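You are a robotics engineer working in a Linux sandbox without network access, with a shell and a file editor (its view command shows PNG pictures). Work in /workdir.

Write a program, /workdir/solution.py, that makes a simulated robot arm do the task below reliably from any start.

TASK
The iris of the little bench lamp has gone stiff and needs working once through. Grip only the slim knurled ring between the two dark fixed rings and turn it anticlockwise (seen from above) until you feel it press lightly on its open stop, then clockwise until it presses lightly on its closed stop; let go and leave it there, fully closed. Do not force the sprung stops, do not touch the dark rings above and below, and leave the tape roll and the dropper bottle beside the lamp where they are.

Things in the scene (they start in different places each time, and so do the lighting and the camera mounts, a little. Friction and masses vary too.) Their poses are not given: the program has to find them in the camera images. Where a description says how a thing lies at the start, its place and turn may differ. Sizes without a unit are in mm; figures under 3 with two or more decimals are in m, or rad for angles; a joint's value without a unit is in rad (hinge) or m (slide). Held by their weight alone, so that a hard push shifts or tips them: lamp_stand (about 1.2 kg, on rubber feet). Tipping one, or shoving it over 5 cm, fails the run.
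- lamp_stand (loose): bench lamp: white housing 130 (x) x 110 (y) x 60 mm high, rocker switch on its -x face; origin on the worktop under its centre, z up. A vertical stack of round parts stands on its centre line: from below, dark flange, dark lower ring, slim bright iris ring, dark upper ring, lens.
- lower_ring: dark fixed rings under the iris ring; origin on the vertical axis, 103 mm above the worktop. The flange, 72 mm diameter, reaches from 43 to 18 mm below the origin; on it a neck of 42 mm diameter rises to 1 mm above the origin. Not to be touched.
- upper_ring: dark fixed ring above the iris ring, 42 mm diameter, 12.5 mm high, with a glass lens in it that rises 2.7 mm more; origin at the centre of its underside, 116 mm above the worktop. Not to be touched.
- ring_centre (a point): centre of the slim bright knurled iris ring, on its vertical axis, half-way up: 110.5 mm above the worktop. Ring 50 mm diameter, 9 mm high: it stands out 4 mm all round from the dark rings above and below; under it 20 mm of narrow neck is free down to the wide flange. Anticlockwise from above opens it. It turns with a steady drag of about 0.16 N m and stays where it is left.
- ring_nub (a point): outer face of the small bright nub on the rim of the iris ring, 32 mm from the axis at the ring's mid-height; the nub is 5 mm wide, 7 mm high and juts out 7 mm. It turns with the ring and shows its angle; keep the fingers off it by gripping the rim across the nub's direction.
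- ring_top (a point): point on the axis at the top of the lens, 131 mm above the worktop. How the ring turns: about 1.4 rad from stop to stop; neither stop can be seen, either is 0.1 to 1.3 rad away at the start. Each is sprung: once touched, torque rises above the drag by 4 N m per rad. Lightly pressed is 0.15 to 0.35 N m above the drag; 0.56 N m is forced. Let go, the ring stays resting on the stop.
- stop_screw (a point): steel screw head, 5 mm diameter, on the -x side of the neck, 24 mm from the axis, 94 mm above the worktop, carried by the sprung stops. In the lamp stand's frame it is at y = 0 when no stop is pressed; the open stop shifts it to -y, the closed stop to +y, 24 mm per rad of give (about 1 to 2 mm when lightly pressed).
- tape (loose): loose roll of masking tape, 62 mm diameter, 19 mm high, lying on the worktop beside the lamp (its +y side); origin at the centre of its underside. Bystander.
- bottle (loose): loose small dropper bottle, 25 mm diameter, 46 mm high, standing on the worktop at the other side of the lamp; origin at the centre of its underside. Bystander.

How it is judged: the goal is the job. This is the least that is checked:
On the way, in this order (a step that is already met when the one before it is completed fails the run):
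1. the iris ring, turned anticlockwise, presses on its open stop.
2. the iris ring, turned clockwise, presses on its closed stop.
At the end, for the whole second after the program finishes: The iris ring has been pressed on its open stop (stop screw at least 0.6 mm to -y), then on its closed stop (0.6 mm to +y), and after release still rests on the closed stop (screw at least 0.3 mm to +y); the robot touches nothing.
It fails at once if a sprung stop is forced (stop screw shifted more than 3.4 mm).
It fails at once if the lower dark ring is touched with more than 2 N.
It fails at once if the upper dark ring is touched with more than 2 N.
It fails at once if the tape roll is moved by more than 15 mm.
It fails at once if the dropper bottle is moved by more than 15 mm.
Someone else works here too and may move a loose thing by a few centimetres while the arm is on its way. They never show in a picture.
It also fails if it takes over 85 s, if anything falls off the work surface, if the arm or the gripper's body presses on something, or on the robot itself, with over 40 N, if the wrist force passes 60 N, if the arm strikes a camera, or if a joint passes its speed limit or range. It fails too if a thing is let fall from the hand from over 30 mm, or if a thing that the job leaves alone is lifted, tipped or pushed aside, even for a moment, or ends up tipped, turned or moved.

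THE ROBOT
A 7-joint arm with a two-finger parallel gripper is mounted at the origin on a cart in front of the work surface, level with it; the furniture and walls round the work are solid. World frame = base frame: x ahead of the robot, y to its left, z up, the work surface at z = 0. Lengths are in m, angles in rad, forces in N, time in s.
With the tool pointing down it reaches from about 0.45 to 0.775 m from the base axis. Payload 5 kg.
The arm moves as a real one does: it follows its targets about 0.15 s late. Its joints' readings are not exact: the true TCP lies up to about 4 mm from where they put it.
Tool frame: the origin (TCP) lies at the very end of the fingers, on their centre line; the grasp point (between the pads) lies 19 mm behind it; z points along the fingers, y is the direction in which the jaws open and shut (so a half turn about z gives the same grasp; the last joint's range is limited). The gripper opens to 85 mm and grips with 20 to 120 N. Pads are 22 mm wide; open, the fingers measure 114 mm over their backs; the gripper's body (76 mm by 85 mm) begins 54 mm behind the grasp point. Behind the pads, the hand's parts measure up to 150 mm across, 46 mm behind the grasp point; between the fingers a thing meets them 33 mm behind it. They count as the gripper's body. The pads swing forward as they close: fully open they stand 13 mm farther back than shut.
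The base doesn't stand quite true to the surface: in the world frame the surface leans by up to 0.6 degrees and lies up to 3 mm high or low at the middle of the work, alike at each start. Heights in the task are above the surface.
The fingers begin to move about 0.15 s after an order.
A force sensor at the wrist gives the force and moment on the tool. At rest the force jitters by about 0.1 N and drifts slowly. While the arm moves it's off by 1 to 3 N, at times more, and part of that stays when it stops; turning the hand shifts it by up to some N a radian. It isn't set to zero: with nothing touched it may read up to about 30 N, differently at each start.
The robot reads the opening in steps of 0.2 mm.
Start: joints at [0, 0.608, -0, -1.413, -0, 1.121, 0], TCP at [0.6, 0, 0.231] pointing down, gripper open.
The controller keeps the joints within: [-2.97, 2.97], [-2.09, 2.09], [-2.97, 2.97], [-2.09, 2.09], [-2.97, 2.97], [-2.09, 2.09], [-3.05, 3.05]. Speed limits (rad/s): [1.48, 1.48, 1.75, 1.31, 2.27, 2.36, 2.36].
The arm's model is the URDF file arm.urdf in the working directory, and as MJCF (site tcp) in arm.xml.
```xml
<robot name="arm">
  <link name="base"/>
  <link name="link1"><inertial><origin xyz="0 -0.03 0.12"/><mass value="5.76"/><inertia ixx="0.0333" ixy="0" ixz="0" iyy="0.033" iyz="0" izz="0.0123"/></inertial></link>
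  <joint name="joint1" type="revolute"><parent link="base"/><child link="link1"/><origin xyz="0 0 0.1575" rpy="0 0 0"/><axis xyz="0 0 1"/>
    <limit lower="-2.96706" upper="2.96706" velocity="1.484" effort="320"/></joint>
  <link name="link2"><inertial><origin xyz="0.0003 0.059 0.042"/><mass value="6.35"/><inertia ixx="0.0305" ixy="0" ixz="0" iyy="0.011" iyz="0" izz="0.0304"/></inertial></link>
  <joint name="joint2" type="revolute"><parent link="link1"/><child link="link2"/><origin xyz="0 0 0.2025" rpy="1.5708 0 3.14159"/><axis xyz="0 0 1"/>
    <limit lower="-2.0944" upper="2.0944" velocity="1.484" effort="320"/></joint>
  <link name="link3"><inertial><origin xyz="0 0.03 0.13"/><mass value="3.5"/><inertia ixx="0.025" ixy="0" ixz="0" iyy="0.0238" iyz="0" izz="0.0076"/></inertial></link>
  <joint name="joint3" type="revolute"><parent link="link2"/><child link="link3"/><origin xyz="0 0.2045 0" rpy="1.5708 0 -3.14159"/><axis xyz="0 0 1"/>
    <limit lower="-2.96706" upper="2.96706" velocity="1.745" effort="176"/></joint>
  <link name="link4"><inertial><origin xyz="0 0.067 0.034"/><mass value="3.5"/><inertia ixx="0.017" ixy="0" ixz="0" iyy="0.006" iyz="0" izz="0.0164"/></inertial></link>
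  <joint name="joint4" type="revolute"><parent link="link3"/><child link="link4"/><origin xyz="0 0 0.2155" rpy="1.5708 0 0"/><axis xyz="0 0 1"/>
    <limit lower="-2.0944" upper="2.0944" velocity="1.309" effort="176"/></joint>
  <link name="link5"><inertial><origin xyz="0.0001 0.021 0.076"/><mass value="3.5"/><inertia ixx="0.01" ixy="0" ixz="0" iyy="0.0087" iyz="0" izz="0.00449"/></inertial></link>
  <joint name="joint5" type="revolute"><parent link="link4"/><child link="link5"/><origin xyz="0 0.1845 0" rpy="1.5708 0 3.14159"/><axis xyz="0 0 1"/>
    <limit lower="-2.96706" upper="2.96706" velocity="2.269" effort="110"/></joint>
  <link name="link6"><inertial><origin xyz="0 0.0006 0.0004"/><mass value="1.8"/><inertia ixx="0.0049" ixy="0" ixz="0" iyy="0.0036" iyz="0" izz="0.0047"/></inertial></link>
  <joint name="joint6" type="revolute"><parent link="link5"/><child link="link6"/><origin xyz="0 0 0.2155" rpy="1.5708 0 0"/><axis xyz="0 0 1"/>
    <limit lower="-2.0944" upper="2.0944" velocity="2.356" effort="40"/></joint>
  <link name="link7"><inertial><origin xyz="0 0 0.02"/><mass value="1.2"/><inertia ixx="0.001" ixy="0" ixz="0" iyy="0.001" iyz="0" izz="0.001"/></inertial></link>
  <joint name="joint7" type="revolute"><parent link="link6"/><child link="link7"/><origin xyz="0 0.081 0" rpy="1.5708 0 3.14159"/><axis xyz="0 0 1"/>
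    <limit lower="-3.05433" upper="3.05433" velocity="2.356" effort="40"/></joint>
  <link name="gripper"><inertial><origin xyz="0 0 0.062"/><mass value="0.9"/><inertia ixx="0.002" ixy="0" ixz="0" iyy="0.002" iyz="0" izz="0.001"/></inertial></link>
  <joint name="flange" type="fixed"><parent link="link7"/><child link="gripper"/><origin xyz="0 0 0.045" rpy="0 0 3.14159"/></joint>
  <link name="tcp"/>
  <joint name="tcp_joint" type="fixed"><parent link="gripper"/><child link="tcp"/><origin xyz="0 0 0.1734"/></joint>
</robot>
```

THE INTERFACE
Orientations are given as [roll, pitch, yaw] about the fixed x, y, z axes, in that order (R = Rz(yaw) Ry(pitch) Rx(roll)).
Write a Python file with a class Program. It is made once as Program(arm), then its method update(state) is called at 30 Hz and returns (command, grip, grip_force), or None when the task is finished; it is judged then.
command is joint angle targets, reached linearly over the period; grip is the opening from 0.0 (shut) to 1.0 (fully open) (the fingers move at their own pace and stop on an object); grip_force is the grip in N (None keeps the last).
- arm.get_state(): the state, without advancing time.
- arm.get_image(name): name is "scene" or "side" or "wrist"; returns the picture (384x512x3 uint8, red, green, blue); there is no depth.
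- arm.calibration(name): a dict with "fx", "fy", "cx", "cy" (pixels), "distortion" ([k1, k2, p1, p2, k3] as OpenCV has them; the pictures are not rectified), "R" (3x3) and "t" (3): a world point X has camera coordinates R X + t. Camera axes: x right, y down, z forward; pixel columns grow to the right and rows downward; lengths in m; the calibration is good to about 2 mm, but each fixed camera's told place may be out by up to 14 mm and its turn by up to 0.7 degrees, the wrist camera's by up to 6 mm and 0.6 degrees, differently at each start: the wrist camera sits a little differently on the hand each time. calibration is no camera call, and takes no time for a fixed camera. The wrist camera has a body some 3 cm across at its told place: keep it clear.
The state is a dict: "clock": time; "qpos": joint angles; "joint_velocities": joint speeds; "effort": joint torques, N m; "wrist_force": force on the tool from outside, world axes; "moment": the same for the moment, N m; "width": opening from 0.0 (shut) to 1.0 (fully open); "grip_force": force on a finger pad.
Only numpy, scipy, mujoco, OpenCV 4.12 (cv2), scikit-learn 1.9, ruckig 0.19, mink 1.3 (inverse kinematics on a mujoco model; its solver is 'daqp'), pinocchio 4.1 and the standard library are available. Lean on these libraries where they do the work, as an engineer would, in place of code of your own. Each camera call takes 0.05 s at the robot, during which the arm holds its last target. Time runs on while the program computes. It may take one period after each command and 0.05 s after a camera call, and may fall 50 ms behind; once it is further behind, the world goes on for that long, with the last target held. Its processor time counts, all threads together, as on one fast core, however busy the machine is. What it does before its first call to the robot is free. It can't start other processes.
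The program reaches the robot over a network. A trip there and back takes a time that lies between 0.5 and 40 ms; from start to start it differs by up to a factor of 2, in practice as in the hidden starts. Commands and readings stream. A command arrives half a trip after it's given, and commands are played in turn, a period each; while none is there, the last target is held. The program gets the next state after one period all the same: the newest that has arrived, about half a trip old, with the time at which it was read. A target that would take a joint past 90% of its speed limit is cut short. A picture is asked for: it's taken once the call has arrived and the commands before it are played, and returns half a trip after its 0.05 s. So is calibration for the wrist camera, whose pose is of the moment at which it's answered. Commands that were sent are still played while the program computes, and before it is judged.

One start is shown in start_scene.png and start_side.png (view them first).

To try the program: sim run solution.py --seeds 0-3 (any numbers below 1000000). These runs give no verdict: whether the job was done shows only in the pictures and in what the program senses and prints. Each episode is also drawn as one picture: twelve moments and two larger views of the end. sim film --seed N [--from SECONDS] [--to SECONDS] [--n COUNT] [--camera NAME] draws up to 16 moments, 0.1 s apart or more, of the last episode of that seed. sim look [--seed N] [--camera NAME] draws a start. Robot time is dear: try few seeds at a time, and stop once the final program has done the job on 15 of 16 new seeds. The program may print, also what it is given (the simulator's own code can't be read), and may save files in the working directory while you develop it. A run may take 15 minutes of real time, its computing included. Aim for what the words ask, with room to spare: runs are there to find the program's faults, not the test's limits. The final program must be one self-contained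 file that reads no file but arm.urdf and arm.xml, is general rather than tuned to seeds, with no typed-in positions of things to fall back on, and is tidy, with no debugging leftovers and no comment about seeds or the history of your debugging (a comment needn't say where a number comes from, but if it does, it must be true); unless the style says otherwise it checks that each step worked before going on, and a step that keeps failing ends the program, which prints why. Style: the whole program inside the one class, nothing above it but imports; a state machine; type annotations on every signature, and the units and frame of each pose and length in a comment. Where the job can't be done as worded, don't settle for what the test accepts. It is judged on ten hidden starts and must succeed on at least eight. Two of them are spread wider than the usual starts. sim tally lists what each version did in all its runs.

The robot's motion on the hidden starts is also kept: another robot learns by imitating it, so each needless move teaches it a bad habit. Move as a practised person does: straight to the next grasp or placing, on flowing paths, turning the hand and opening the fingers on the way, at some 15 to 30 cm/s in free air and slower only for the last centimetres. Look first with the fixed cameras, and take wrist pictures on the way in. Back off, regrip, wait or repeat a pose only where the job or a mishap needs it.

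View /workdir/start_scene.png

View /workdir/start_side.png

```bash
cd /workdir; ls -la; cat arm.xml; sim --help; sim run --help; sim look --help; sim film --help; nproc
```

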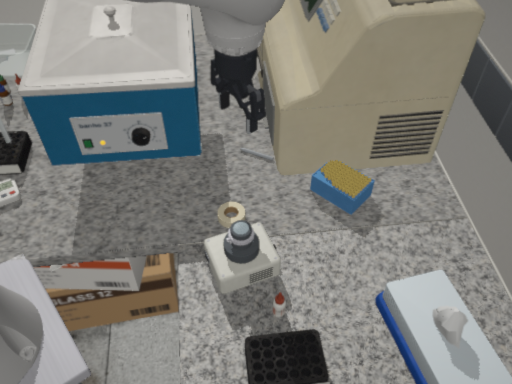

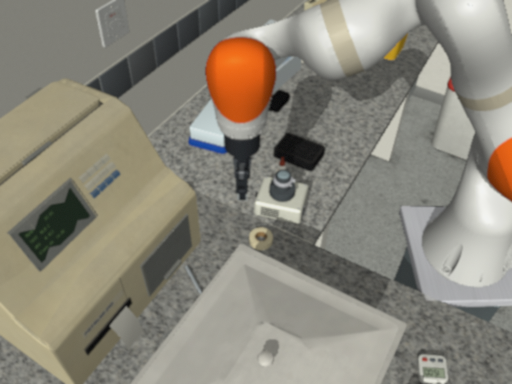

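```text
total 508
drwxr-xr-x  3 agent agent   4096 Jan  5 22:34 .
drwxr-xr-x 23 root  root    4096 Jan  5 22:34 ..
-rw-r--r--  1 agent agent   3293 Jan  1  1970 arm.urdf
-rw-r--r--  1 agent agent   2247 Jan  1  1970 arm.xml
drwxr-xr-x  2 agent agent   4096 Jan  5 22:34 pics
-rw-r--r--  1 agent agent 251016 Jan  1  1970 start_scene.png
-rw-r--r--  1 agent agent 242903 Jan  1  1970 start_side.png
<mujoco model="arm">
  <compiler angle="radian" eulerseq="XYZ"/>
  <worldbody>
    <body name="link1" pos="0 0 0.1575" euler="0 0 0">
      <joint name="joint1" axis="0 0 1" range="-2.96706 2.96706" armature="6.59"/>
      <inertial pos="0 -0.03 0.12" mass="5.76" fullinertia="0.0333 0.033 0.0123 0 0 0"/>
      <body name="link2" pos="0 0 0.2025" euler="1.5708 0 3.14159">
        <joint name="joint2" axis="0 0 1" range="-2.0944 2.0944" armature="6.58"/>
        <inertial pos="0.0003 0.059 0.042" mass="6.35" fullinertia="0.0305 0.011 0.0304 0 0 0"/>
        <body name="link3" pos="0 0.2045 0" euler="1.5708 0 -3.14159">
          <joint name="joint3" axis="0 0 1" range="-2.96706 2.96706" armature="3.12"/>
          <inertial pos="0 0.03 0.13" mass="3.5" fullinertia="0.025 0.0238 0.0076 0 0 0"/>
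          <body name="link4" pos="0 0 0.2155" euler="1.5708 0 0">
            <joint name="joint4" axis="0 0 1" range="-2.0944 2.0944" armature="3.12"/>
            <inertial pos="0 0.067 0.034" mass="3.5" fullinertia="0.017 0.006 0.0164 0 0 0"/>
            <body name="link5" pos="0 0.1845 0" euler="1.5708 0 3.14159">
              <joint name="joint5" axis="0 0 1" range="-2.96706 2.96706" armature="1.76"/>
              <inertial pos="0.0001 0.021 0.076" mass="3.5" fullinertia="0.01 0.0087 0.00449 0 0 0"/>
              <body name="link6" pos="0 0 0.2155" euler="1.5708 0 0">
                <joint name="joint6" axis="0 0 1" range="-2.0944 2.0944" armature="0.512"/>
                <inertial pos="0 0.0006 0.0004" mass="1.8" fullinertia="0.0049 0.0036 0.0047 0 0 0"/>
                <body name="link7" pos="0 0.081 0" euler="1.5708 0 3.14159">
                  <joint name="joint7" axis="0 0 1" range="-3.05433 3.05433" armature="0.504"/>
                  <inertial pos="0 0 0.02" mass="1.2" fullinertia="0.001 0.001 0.001 0 0 0"/>
                  <body name="gripper" pos="0 0 0.045" euler="0 0 3.14159">
                    <inertial pos="0 0 0.062" mass="0.9" diaginertia="0.002 0.002 0.001"/>
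                    <site name="tcp" pos="0 0 0.1734"/>
                  </body>
                </body>
              </body>
            </body>
          </body>
        </body>
      </body>
    </body>
  </worldbody>
</mujoco>usage: sim [-h] {run,look,film,tally} ...

positional arguments:
  {run,look,film,tally}

options:
  -h, --help            show this help message and exit
usage: sim run [-h] [--seeds SEEDS] [--film] program

positional arguments:
  program

options:
  -h, --help     show this help message and exit
  --seeds SEEDS
  --film
usage: sim look [-h] [--seed SEED] [--camera CAMERA]

options:
  -h, --help       show this help message and exit
  --seed SEED
  --camera CAMERA
usage: sim film [-h] [--seed SEED] [--from START] [--to STOP] [--n N]
                [--camera CAMERA]

options:
  -h, --help       show this help message and exit
  --seed SEED
  --from START
  --to STOP
  --n N
  --camera CAMERA
4
```

```bash
cd /workdir; for s in 1 2 3; do sim look --seed $s; done; sim look --seed 1 --camera wrist; ls pics; sim tally
```

```text
picture: /workdir/pics/look_1.png
picture: /workdir/pics/look_2.png
picture: /workdir/pics/look_3.png
picture: /workdir/pics/look_4.png
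look_1.png
look_2.png
look_3.png
look_4.png
no runs yet
```

View /workdir/pics/look_1.png

View /workdir/pics/look_2.png

View /workdir/pics/look_4.png

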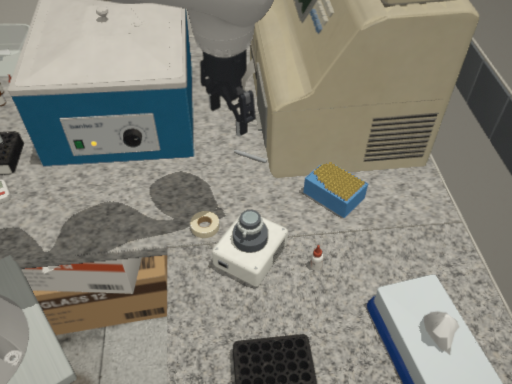

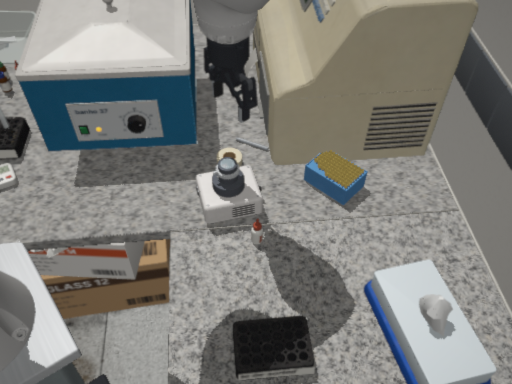

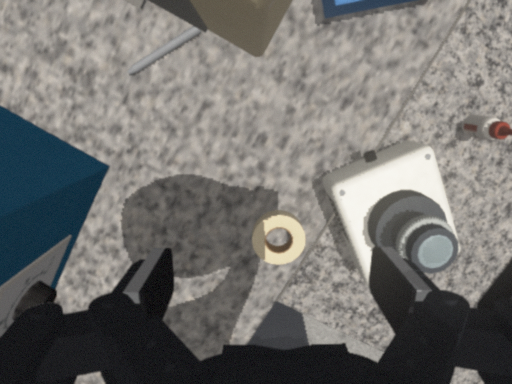

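```bash
cd /workdir; mkdir -p dev; cat > dev/probe0.py <<'E'
import numpy as np, pickle, time, os
class Program:
    def __init__(s, arm): s.arm=arm
    def update(s, st):
        d={'st':st}
        for n in ['scene','side','wrist']:
            d[n]=(s.arm.get_image(n), s.arm.calibration(n))
            c=d[n][1]; R=np.array(c['R']); print(n,c, 'pos',-R.T@np.array(c['t']))
        print(st)
        pickle.dump(d,open('/workdir/dev/start_%d.pkl'%int(time.time()*1000),'wb'))
        return None
E
sim run dev/probe0.py --seeds 1; ls dev
```

```text
seed 1: ran (1.53 s)
  peaks (forces smoothed over 0.04 s; joint_speed as a share of its limit): {'wrist_N': 0.02, 'joint_speed': 0.0}
  printed:
    scene {'fx': 509.06877121140445, 'fy': 509.06877121140445, 'cx': 254.3150405749998, 'cy': 198.59004725437907, 'distortion': array([0.0802358, 0.       , 0.       , 0.       , 0.       ]), 'R': array([[ 0.80772965, -0.58953994, -0.00393295],
           [-0.44296602, -0.60247928, -0.66392757],
           [ 0.3890423 ,  0.53801615, -0.74778654]]), 't': array([-0.5376711 ,  0.27713984,  0.93483813])} pos [ 0.19336485 -0.65296559  0.88094552]
    side {'fx': 499.20620081530484, 'fy': 499.20620081530484, 'cx': 258.98730655984974, 'cy': 190.75690783741018, 'distortion': array([-0.14293136,  0.        ,  0.        ,  0.        ,  0.        ]), 'R': array([[-0.99919419,  0.04010479,  0.00160751],
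           [ 0.0277761 ,  0.71983116, -0.69359324],
           [-0.02897355, -0.69298969, -0.72036507]]), 't': array([0.56720748, 0.13680498, 1.35393318])} pos [0.60217876 0.81703751 1.06930138]
    wrist {'fx': 331.273052300696, 'fy': 331.273052300696, 'cx': 254.8007160723619, 'cy': 190.67432711600728, 'distortion': array([-0.07655274,  0.        ,  0.        ,  0.        ,  0.        ]), 'R': array([[-1.08880818e-03, -9.99999097e-01, -7.88257924e-04],
           [-9.64849039e-01,  8.43379430e-04,  2.62803389e-01],
           [-2.62802487e-01,  1.04669238e-03, -9.64849085e-01]]), 't': array([0.01289528, 0.54435548, 0.5355224 ])} pos [0.66597152 0.01187564 0.37365   ]
    {'clock': 0.0, 'qpos': array([ 5.12873699e-06,  6.07813603e-01,  5.59951458e-06, -1.41321979e+00,
            8.18938531e-06,  1.12061533e+00, -1.22518010e-05]), 'joint_velocities': array([-2.67181112e-04,  5.63855546e-05,  4.85864004e-04,  5.76416207e-04,
            4.87603916e-04, -8.52456245e-05,  3.72714385e-04]), 'effort': array([ 2.78195601e-01, -5.77587683e+01, -3.04409160e-01,  2.39539306e+01,
           -6.18287154e-01,  7.01324320e-03,  2.02369836e-02]), 'wrist_force': array([  2.12125462, -12.93295449,  -5.9429561 ]), 'moment': array([-0.03162291,  0.07051615, -0.19149955]), 'grip_force': 0.0, 'width': 1.0004215456674472}
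1 run
probe0.py
start_1799188547286.pkl
```

```bash
cd /workdir; cat > dev/common.py <<'E'
import numpy as np, cv2
def proj(c,X):
    P=X@c['R'].T+c['t']; x=P[...,:2]/P[...,2:]; r2=(x*x).sum(-1,keepdims=True)
    x=x*(1+c['distortion'][0]*r2); return x*[c['fx'],c['fy']]+[c['cx'],c['cy']]
def back(c,uv,z):
    K=np.array([[c['fx'],0,c['cx']],[0,c['fy'],c['cy']],[0,0,1]])
    x=cv2.undistortPoints(np.array(uv,float).reshape(-1,1,2),K,c['distortion']).reshape(-1,2)
    d=np.c_[x,np.ones(len(x))]@c['R']; o=-c['R'].T@c['t']
    return o+d*((z-o[2])/d[:,2:])
E
python -c "
import pickle,glob,cv2,numpy as np,sys
sys.path.insert(0,'dev');from common import *
d=pickle.load(open(glob.glob('dev/start*')[0],'rb'))
p=back(d['wrist'][1],[434,250],.129)[0];print(p,back(d['scene'][1],[250,218],.129))
o=[]
for n in ['scene','side','wrist']:
    u=proj(d[n][1],p-[0,0,.03]); s=70 if n=='wrist' else 45
    o.append(cv2.resize(cv2.getRectSubPix(d[n][0],(2*s,2*s),tuple(u)),(500,500),interpolation=cv2.INTER_CUBIC))
cv2.imwrite('dev/v.png',np.hstack(o)[...,::-1])
"
```

View /workdir/dev/v.png

```text
[ 0.54835055 -0.13601521  0.129     ] [[ 0.54869415 -0.14712852  0.129     ]]
```

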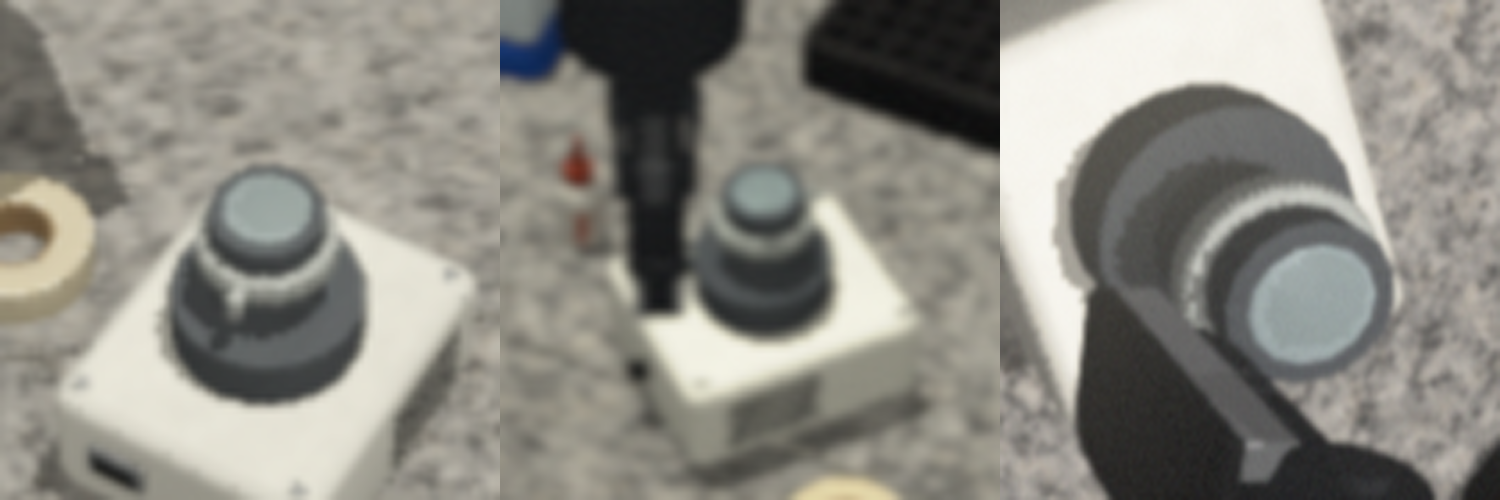

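```bash
cd /workdir; cat > dev/probe1.py <<'E'
import numpy as np, pickle, time, mujoco
from scipy.spatial.transform import Rotation as Ro
class Program:
    def __init__(s, arm):
        s.arm=arm; s.m=mujoco.MjModel.from_xml_path('arm.xml'); s.d=mujoco.MjData(s.m); s.g=s.run(); s.log=[]; s.pics=[]
    def fk(s,q):
        s.d.qpos[:]=q; mujoco.mj_kinematics(s.m,s.d); mujoco.mj_comPos(s.m,s.d); return s.d.site_xpos[0].copy(), s.d.site_xmat[0].reshape(3,3).copy()
    def ik(s,p,yaw):
        Rt=Ro.from_euler('z',yaw).as_matrix()@np.diag([-1,1,-1.]) if s.R0[0,0]<0 else Ro.from_euler('z',yaw).as_matrix()@np.diag([1,-1,-1.])
        q=s.q.copy()
        for _ in range(4):
            x,R=s.fk(q); J=np.zeros((6,7)); mujoco.mj_jacSite(s.m,s.d,J[:3],J[3:],0); J[:,2]=0
            q+=np.linalg.pinv(J)@np.r_[p-x,Ro.from_matrix(Rt@R.T).as_rotvec()]
        s.q=q; return q
    def go(s,t,T,g=1.):
        a=s.x.copy(); t=np.array(t); n=int(T*30)
        for i in range(1,n+1):
            u=i/n; u=u*u*(3-2*u); s.x=a+(t-a)*u; yield s.ik(s.x[:3],s.x[3]),g,40
        for i in range(14): yield s.q,g,40
        s.pics.append((s.arm.get_image('wrist'),s.arm.calibration('wrist'),s.arm.get_state()))
    def run(s):
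        s.q=s.st['qpos'].copy(); p,s.R0=s.fk(s.q); print(p,s.R0); s.x=np.r_[p,0]
        yield from s.go(s.x,.1)
        x,y=.548,-.138
        for t in [(x,y,.2,0),(x,y,.16,0),(x,y,.135,0),(x,y,.135,.8),(x,y,.135,1.6),(x,y,.135,0),(x,y,.135,-.8),(x,y,.135,-1.6)]:
            yield from s.go(t,1.3)
        yield from s.go((x,y,.15,-1.6),.5,.6)
        for i in range(5):
            a=s.arm.get_state()['clock']; s.arm.get_image('wrist'); b=s.arm.get_state()['clock']; yield s.q,.6,40
            print(a,b,s.st['clock']); yield s.q,.6,40
        pickle.dump((s.pics,s.log),open('/workdir/dev/p1.pkl','wb'))
    def update(s, st):
        s.st=st; r=next(s.g,None); s.log.append((st,r)); return r
E
sim run dev/probe1.py --seeds 1; python -c "
import pickle,cv2,numpy as np
p,l=pickle.load(open('dev/p1.pkl','rb'))
im=[a[0] for a in p][1:]
cv2.imwrite('dev/v.png',np.vstack([np.hstack(im[i:i+3]) for i in (0,3,6)])[...,::-1])
cv2.imwrite('dev/v2.png',cv2.resize(im[2],None,fx=3,fy=3,interpolation=cv2.INTER_CUBIC)[...,::-1])
"; python -c "import matplotlib; print('mpl')"
```

View /workdir/dev/v.png

View /workdir/dev/v2.png

```text
seed 1: ran (18.67 s)
  peaks (forces smoothed over 0.04 s; joint_speed as a share of its limit): {'wrist_N': 0.88, 'joint_speed': 0.76}
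  printed:
    [5.99970634e-01 7.88864948e-06 2.31304011e-01] [[ 9.99999998e-01  2.08324103e-05 -5.87220619e-05]
     [ 2.08331415e-05 -1.00000000e+00  1.24519209e-05]
     [-5.87218025e-05 -1.24531442e-05 -9.99999998e-01]]
    16.6417 16.7167 16.75
    16.7833 16.8583 16.8917
    16.925 17.0 17.0333
    17.0667 17.1417 17.175
    17.2083 17.2833 17.3167
seed 1 drawn, picture: /workdir/pics/film_2_1.png
1 run
Traceback (most recent call last):
  File "<string>", line 1, in <module>
    import matplotlib; print('mpl')
    ^^^^^^^^^^^^^^^^^
ModuleNotFoundError: No module named 'matplotlib'
```

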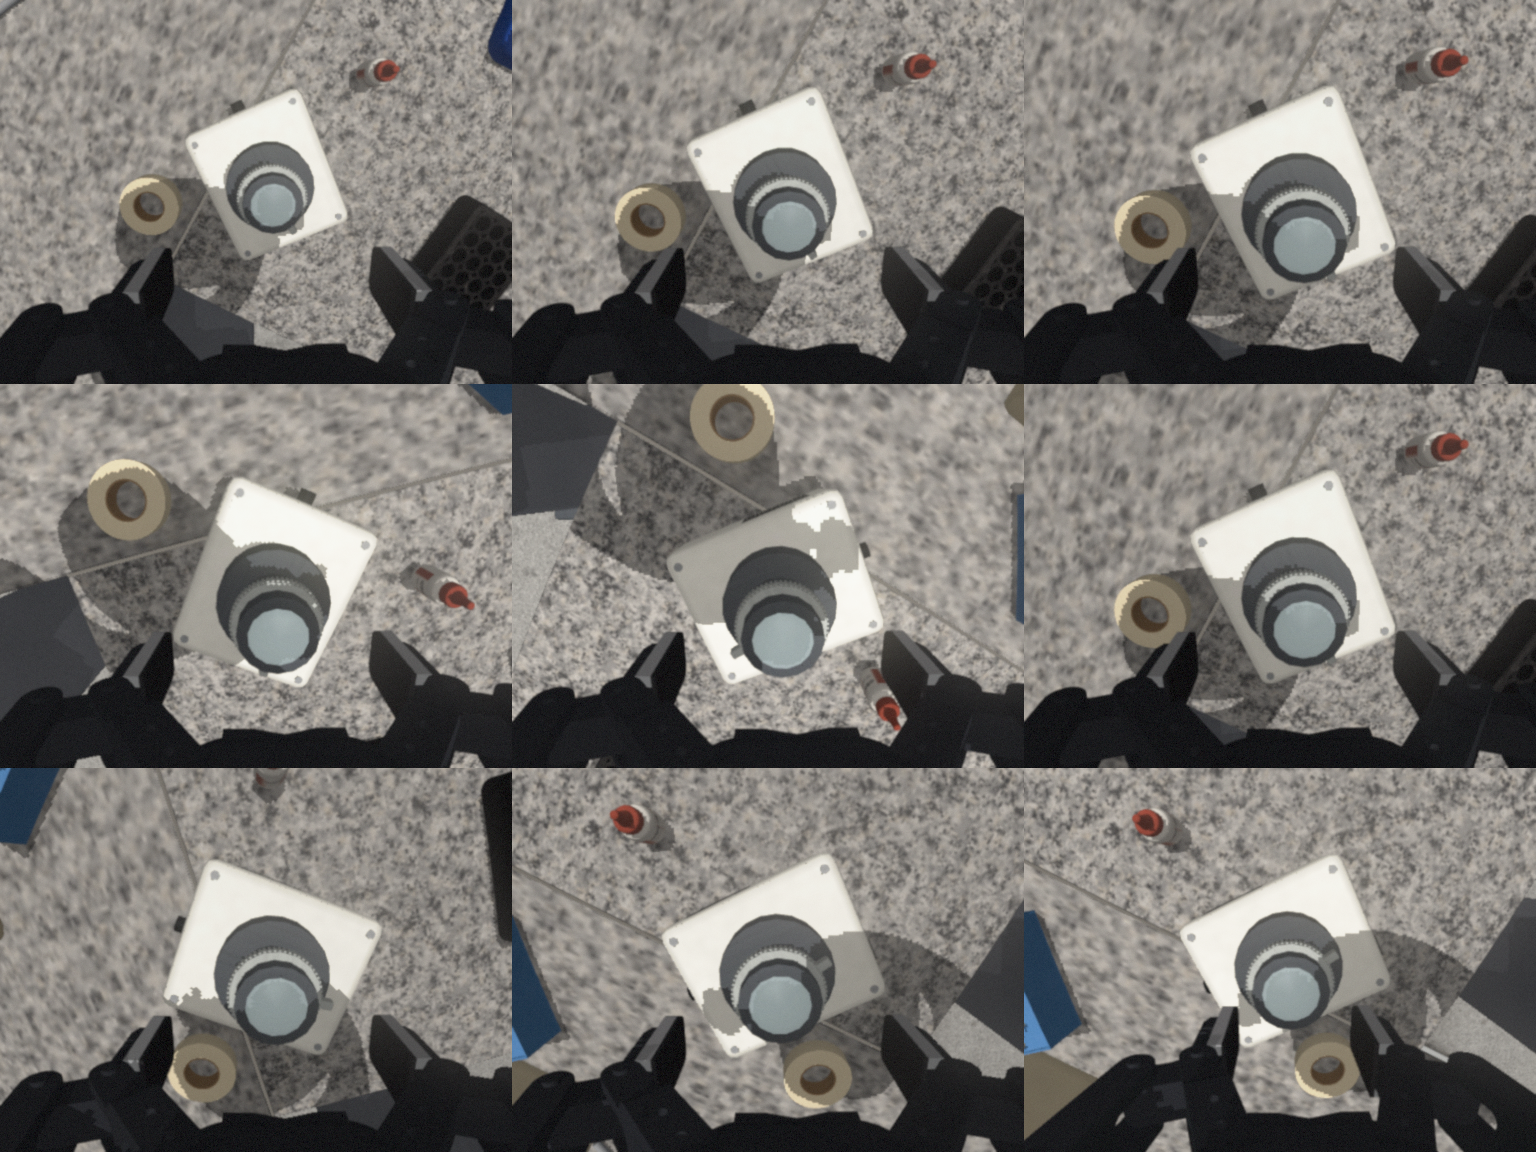

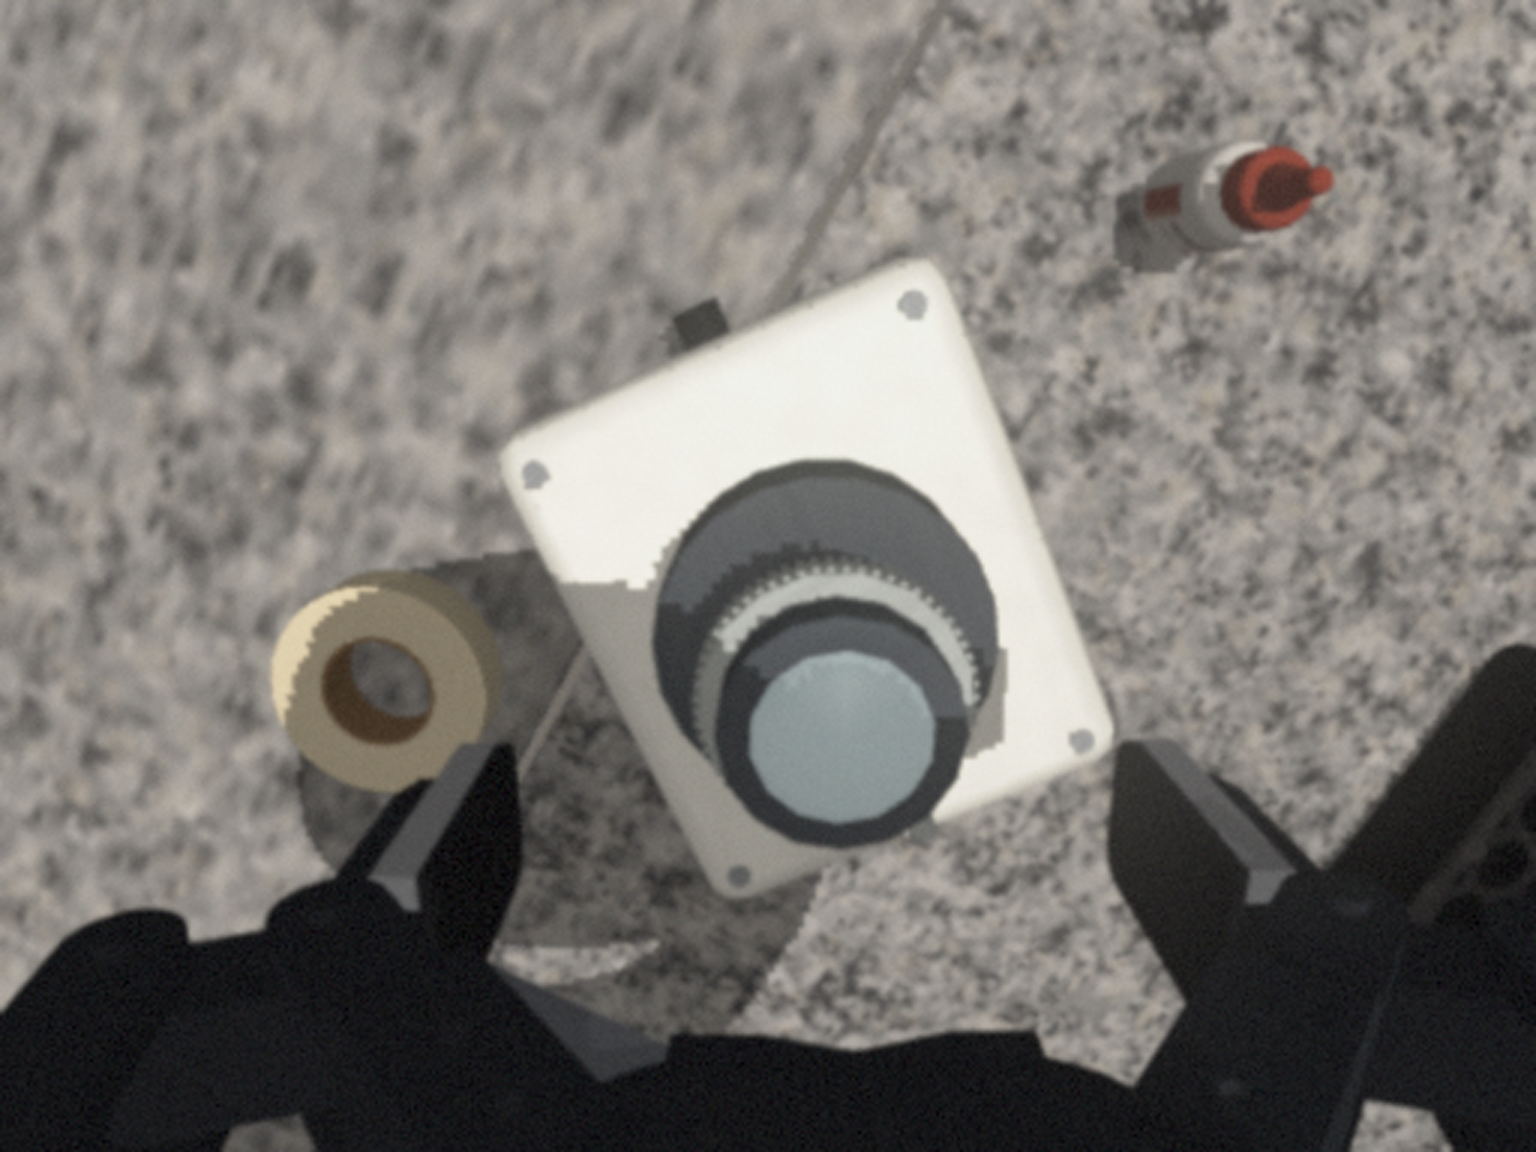

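```bash
cd /workdir; cat >> dev/common.py <<'E'
import mujoco
m=mujoco.MjModel.from_xml_path('/workdir/arm.xml'); dd=mujoco.MjData(m)
def fk(q):
    dd.qpos[:]=q; mujoco.mj_kinematics(m,dd); return dd.site_xpos[0].copy(), dd.site_xmat[0].reshape(3,3).copy()
np.set_printoptions(precision=4,suppress=True,linewidth=200)
E
python -c "
import pickle,sys
sys.path.insert(0,'dev');from common import *
from scipy.spatial.transform import Rotation as Ro
p,l=pickle.load(open('dev/p1.pkl','rb'))
for im,c,st in p:
    x,R=fk(st['qpos']); print(x,1000*R.T@(-c['R'].T@c['t']-x),Ro.from_matrix(R.T@c['R'].T).as_euler('xyz',True),st['width'])
for st,r in l[:-1:6]: print(round(st['clock'],2),np.array([st['qpos'][6],r[0][6],st['width']]),st['wrist_force'],st['moment'],st['effort'][6:])
"
rm dev/start_*; sed -i '/print/d' dev/probe0.py; sim run dev/probe0.py --seeds 0-11 | tail -2
```

```text
[0.6    0.0001 0.2313] [  65.9891  -11.8249 -142.3292] [-15.2346  -0.0454  90.0683] 1.0004215456674472
[ 0.548 -0.138  0.2  ] [  65.9847  -11.8986 -142.3324] [-15.2366  -0.0457  90.0602] 1.0004215456674472
[ 0.548 -0.138  0.16 ] [  65.9774  -11.877  -142.3014] [-15.2392  -0.0433  90.0621] 1.0004215456674472
[ 0.548 -0.138  0.135] [  65.9948  -11.8909 -142.3514] [-15.2332  -0.0455  90.0626] 1.0004215456674472
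[ 0.548 -0.138  0.135] [  65.9833  -11.8618 -142.3255] [-15.2352  -0.0457  90.0637] 1.0004215456674472
[ 0.548 -0.138  0.135] [  65.9754  -11.8657 -142.3301] [-15.2347  -0.0443  90.0633] 1.0004215456674472
[ 0.548 -0.138  0.135] [  65.9922  -11.8678 -142.3503] [-15.2327  -0.0436  90.0624] 1.0004215456674472
[ 0.548 -0.138  0.135] [  65.9553  -11.9048 -142.2911] [-15.2404  -0.0439  90.0598] 1.0004215456674472
[ 0.548 -0.138  0.135] [  65.9888  -11.8835 -142.323 ] [-15.2371  -0.0461  90.0628] 1.0004215456674472
[ 0.548 -0.138  0.15 ] [  65.9678  -11.8819 -142.3177] [-15.2384  -0.0465  90.0642] 0.6007494145199064
0.0 [-0.      0.      1.0004] [  2.1213 -12.933   -5.943 ] [-0.0316  0.0705 -0.1915] [0.0202]
0.19 [0.     0.     1.0004] [  2.1309 -12.9345  -5.9943] [-0.0379  0.0793 -0.1896] [0.0088]
0.39 [-0.      0.      1.0004] [  2.0931 -12.9541  -5.987 ] [-0.0437  0.0866 -0.1928] [0.031]
0.69 [ 0.0001 -0.0017  1.0004] [  2.1005 -12.9478  -5.9303] [-0.0299  0.081  -0.197 ] [-0.0116]
0.89 [-0.0036 -0.0253  1.0004] [  2.3923 -12.2019  -5.8135] [ 0.0234  0.079  -0.1867] [-0.2079]
1.09 [-0.0269 -0.0693  1.0004] [  1.8248 -11.9015  -5.628 ] [-0.0087  0.0701 -0.2083] [-0.1711]
1.29 [-0.0697 -0.1244  1.0004] [  2.2026 -12.5954  -5.1509] [-0.0311  0.0729 -0.1918] [-0.0968]
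1.49 [-0.1236 -0.1801  1.0004] [  2.0715 -12.5423  -5.6641] [-0.0412  0.0803 -0.1889] [0.0056]
1.69 [-0.1782 -0.2247  1.0004] [  1.7845 -13.3293  -6.1898] [-0.0468  0.0875 -0.1905] [0.1433]
1.89 [-0.2219 -0.2462  1.0004] [  1.7946 -13.4729  -5.5093] [-0.0575  0.085  -0.1855] [0.1997]
2.09 [-0.2431 -0.2467  1.0004] [  2.1063 -13.3355  -6.2998] [-0.0527  0.0826 -0.1933] [0.2036]
2.29 [-0.2464 -0.2467  1.0004] [  2.3313 -12.7835  -5.9392] [-0.0523  0.0767 -0.1992] [0.0262]
2.59 [-0.2468 -0.2467  1.0004] [  2.157  -12.709   -6.0902] [-0.0381  0.0934 -0.1844] [0.0122]
2.79 [-0.2467 -0.2467  1.0004] [  2.0866 -12.769   -5.5905] [-0.0419  0.097  -0.1873] [-0.0065]
2.99 [-0.2467 -0.2467  1.0004] [  1.852  -12.9356  -5.7961] [-0.0393  0.0994 -0.2054] [0.0052]
3.19 [-0.2467 -0.2467  1.0004] [  2.4146 -12.9587  -6.2003] [-0.0276  0.0784 -0.2027] [0.0088]
3.39 [-0.2467 -0.2467  1.0004] [  2.2326 -13.0845  -5.9238] [-0.0621  0.0773 -0.2049] [-0.0056]
3.59 [-0.2466 -0.2467  1.0004] [  2.1862 -12.7883  -6.498 ] [-0.0384  0.0856 -0.1839] [0.0224]
3.79 [-0.2467 -0.2467  1.0004] [  2.3903 -12.6604  -6.1978] [-0.0574  0.075  -0.1993] [0.0044]
3.99 [-0.2467 -0.2467  1.0004] [  2.0061 -12.7989  -5.942 ] [-0.0298  0.0759 -0.1979] [0.0411]
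4.19 [-0.2467 -0.2467  1.0004] [  2.0658 -12.8266  -5.8593] [-0.041   0.0773 -0.1743] [-0.0061]
4.48 [-0.2467 -0.2467  1.0004] [  2.0827 -12.7756  -5.7961] [-0.0243  0.0779 -0.1966] [0.0211]
4.68 [-0.2467 -0.2467  1.0004] [  2.2486 -12.8333  -5.8135] [-0.034   0.0919 -0.2131] [0.0368]
4.88 [-0.2467 -0.2467  1.0004] [  2.2094 -12.9978  -5.723 ] [-0.0307  0.0658 -0.1942] [-0.0031]
5.08 [-0.2467 -0.2467  1.0004] [  1.943  -12.6083  -5.859 ] [-0.0367  0.0858 -0.1923] [0.0131]
5.28 [-0.2467 -0.2467  1.0004] [  2.0096 -12.9315  -6.073 ] [-0.0367  0.0837 -0.1799] [0.0099]
5.48 [-0.2467 -0.2467  1.0004] [  2.1003 -12.7739  -5.9167] [-0.0412  0.0941 -0.1949] [0.0051]
5.68 [-0.2467 -0.2467  1.0004] [  2.1111 -12.8298  -6.1801] [-0.0377  0.0909 -0.2107] [0.0269]
5.88 [-0.2467 -0.2467  1.0004] [  2.0644 -12.9105  -5.9502] [-0.0461  0.0938 -0.1913] [-0.0078]
6.08 [-0.2467 -0.2467  1.0004] [  2.0995 -12.9582  -5.7661] [-0.0426  0.0886 -0.2048] [0.0264]
6.38 [-0.2478 -0.2828  1.0004] [  1.9192 -12.782   -5.8164] [-0.042   0.0854 -0.1888] [-0.415]
6.58 [-0.2897 -0.4017  1.0004] [  1.8635 -12.6188  -5.6013] [-0.0437  0.0733 -0.1924] [-0.6932]
6.78 [-0.4049 -0.5702  1.0004] [  1.8925 -12.6611  -6.0698] [-0.0583  0.0929 -0.2093] [-0.4428]
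6.97 [-0.5692 -0.7532  1.0004] [  1.8102 -12.4483  -5.6532] [-0.0764  0.0939 -0.2051] [-0.0697]
7.17 [-0.7485 -0.9159  1.0004] [  1.8814 -12.323   -6.1271] [-0.0768  0.0852 -0.2087] [0.2321]
7.38 [-0.9082 -1.0232  1.0004] [  1.9694 -12.7481  -5.784 ] [-0.1185  0.085  -0.2064] [0.6091]
7.58 [-1.0133 -1.0467  1.0004] [  2.2107 -12.6075  -5.8419] [-0.0964  0.0759 -0.1956] [0.873]
7.78 [-1.0433 -1.0467  1.0004] [  2.4889 -12.5782  -5.7161] [-0.1075  0.0666 -0.2043] [0.2048]
7.97 [-1.0464 -1.0467  1.0004] [  2.5469 -12.5578  -5.8418] [-0.1174  0.0724 -0.2046] [0.0081]
8.28 [-1.0499 -1.0977  1.0004] [  2.2302 -12.5199  -5.7868] [-0.1334  0.0801 -0.1992] [-0.5706]
8.47 [-1.1042 -1.2273  1.0004] [  2.5057 -12.4002  -6.2445] [-0.112   0.0686 -0.1826] [-0.6609]
8.68 [-1.2298 -1.4006  1.0004] [  2.1487 -12.5135  -6.3707] [-0.1217  0.0687 -0.187 ] [-0.3756]
8.88 [-1.3989 -1.5827  1.0004] [  2.2427 -12.6084  -5.8191] [-0.1435  0.051  -0.1584] [-0.069]
9.07 [-1.5775 -1.7385  1.0004] [  2.1638 -12.4311  -5.977 ] [-0.1569  0.0276 -0.133 ] [0.2953]
9.28 [-1.7305 -1.8332  1.0004] [  2.2307 -11.9029  -5.8345] [-0.1599  0.0235 -0.1094] [0.5705]
9.47 [-1.823  -1.8467  1.0004] [  2.1948 -12.2064  -5.9303] [-0.1481  0.0174 -0.0938] [0.8161]
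9.68 [-1.8444 -1.8467  1.0004] [  2.4056 -12.0257  -5.8478] [-0.1478  0.0179 -0.1043] [0.1028]
9.88 [-1.8465 -1.8436  1.0004] [  2.2735 -12.0004  -5.7048] [-0.1743  0.012  -0.0849] [0.031]
10.18 [-1.8327 -1.7106  1.0004] [  2.3283 -11.9278  -5.519 ] [-0.1561  0.0116 -0.0778] [1.305]
10.38 [-1.6986 -1.4319  1.0004] [  2.622  -12.3223  -5.7454] [-0.1617  0.0292 -0.0993] [1.2617]
10.57 [-1.4284 -1.0774  1.0004] [  2.343  -12.1801  -6.3617] [-0.137   0.0476 -0.1621] [0.6028]
10.78 [-1.0821 -0.7172  1.0004] [  1.7516 -11.7194  -5.8911] [-0.1164  0.0615 -0.1975] [-0.037]
10.97 [-0.7287 -0.421   1.0004] [  2.707  -12.8484  -5.2306] [-0.0784  0.0649 -0.2234] [-0.7145]
11.18 [-0.438  -0.2589  1.0004] [  1.9013 -12.969   -5.5842] [-0.0576  0.0937 -0.2165] [-1.3149]
11.38 [-0.2795 -0.2467  1.0004] [  2.4619 -12.7148  -5.6062] [-0.0452  0.0841 -0.2039] [-1.4363]
11.57 [-0.2497 -0.2467  1.0004] [  2.2388 -12.9567  -5.8575] [-0.0292  0.0814 -0.1898] [-0.1905]
11.88 [-0.2468 -0.2406  1.0004] [  2.2345 -12.929   -5.8945] [-0.0419  0.066  -0.1999] [0.0119]
12.07 [-0.234  -0.1595  1.0004] [  2.3967 -12.8167  -6.1829] [-0.0339  0.0923 -0.1906] [0.697]
12.28 [-0.1542 -0.0114  1.0004] [  2.1698 -12.6803  -6.0126] [-0.0405  0.0727 -0.1863] [0.554]
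12.47 [-0.0104  0.1687  1.0004] [  1.7228 -12.9856  -5.8824] [-0.03    0.0655 -0.1565] [0.2415]
12.68 [0.1658 0.3459 1.0004] [  1.9504 -12.7652  -5.0642] [ 0.0052  0.0538 -0.1409] [-0.0363]
12.88 [0.3397 0.4852 1.0004] [  2.1834 -13.044   -6.0356] [ 0.0123  0.0529 -0.1038] [-0.4075]
13.07 [0.4764 0.5518 1.0004] [  1.7522 -12.5741  -5.7309] [ 0.007   0.0328 -0.094 ] [-0.687]
13.28 [0.5421 0.5533 1.0004] [  1.8901 -12.7984  -5.8208] [ 0.0213  0.0394 -0.0811] [-0.5404]
13.47 [0.5523 0.5533 1.0004] [  1.7153 -12.9759  -5.7456] [ 0.0141  0.0387 -0.0868] [-0.06]
13.78 [0.5533 0.5668 1.0004] [  1.848  -12.8577  -5.835 ] [ 0.0083  0.0475 -0.0633] [0.0582]
13.97 [0.574  0.6615 1.0004] [  1.8639 -12.8944  -5.714 ] [ 0.0118  0.0436 -0.0506] [0.6933]
14.18 [0.6661 0.8173 1.0004] [  2.1281 -12.8532  -5.1073] [ 0.0125  0.0212 -0.0493] [0.5491]
14.38 [0.8176 0.9994 1.0004] [  1.3364 -12.9687  -5.4003] [ 0.029   0.0213 -0.022 ] [0.2186]
14.57 [0.9959 1.1727 1.0004] [  1.2048 -12.2737  -5.9571] [ 0.0337 -0.0103  0.0248] [-0.0992]
14.78 [1.166  1.3023 1.0004] [  1.945  -12.8544  -6.1249] [ 0.0236 -0.0117  0.0559] [-0.4501]
14.97 [1.2932 1.3533 1.0004] [  1.4899 -12.9429  -5.6915] [ 0.0167 -0.0407  0.0737] [-0.7126]
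15.18 [1.3457 1.3533 1.0004] [  1.3827 -12.8923  -5.8787] [ 0.0172 -0.0416  0.1063] [-0.3876]
15.38 [1.3526 1.3533 1.0004] [  1.4762 -12.9321  -5.921 ] [ 0.0344 -0.041   0.0921] [-0.0304]
15.68 [1.3533 1.3533 1.0004] [  1.3933 -12.8481  -6.0531] [ 0.0401 -0.055   0.0882] [-0.0253]
15.88 [1.3533 1.3533 0.8167] [  1.2455 -12.9608  -6.3198] [ 0.0407 -0.0312  0.0947] [0.0047]
16.07 [1.3533 1.3533 0.6007] [  1.1388 -13.1254  -6.1176] [ 0.0037 -0.0385  0.1058] [0.0007]
16.27 [1.3533 1.3533 0.6007] [  1.4409 -12.6592  -5.8716] [ 0.0236 -0.0474  0.0889] [0.0003]
16.48 [1.3533 1.3533 0.6007] [  1.3479 -12.7874  -5.988 ] [ 0.0428 -0.0313  0.0936] [0.0177]
16.93 [1.3533 1.3533 0.6007] [  1.3319 -12.7603  -6.0233] [ 0.0336 -0.0578  0.0881] [0.0001]
  peaks (forces smoothed over 0.04 s; joint_speed as a share of its limit): {'wrist_N': 0.02, 'joint_speed': 0.0}
12 run
```

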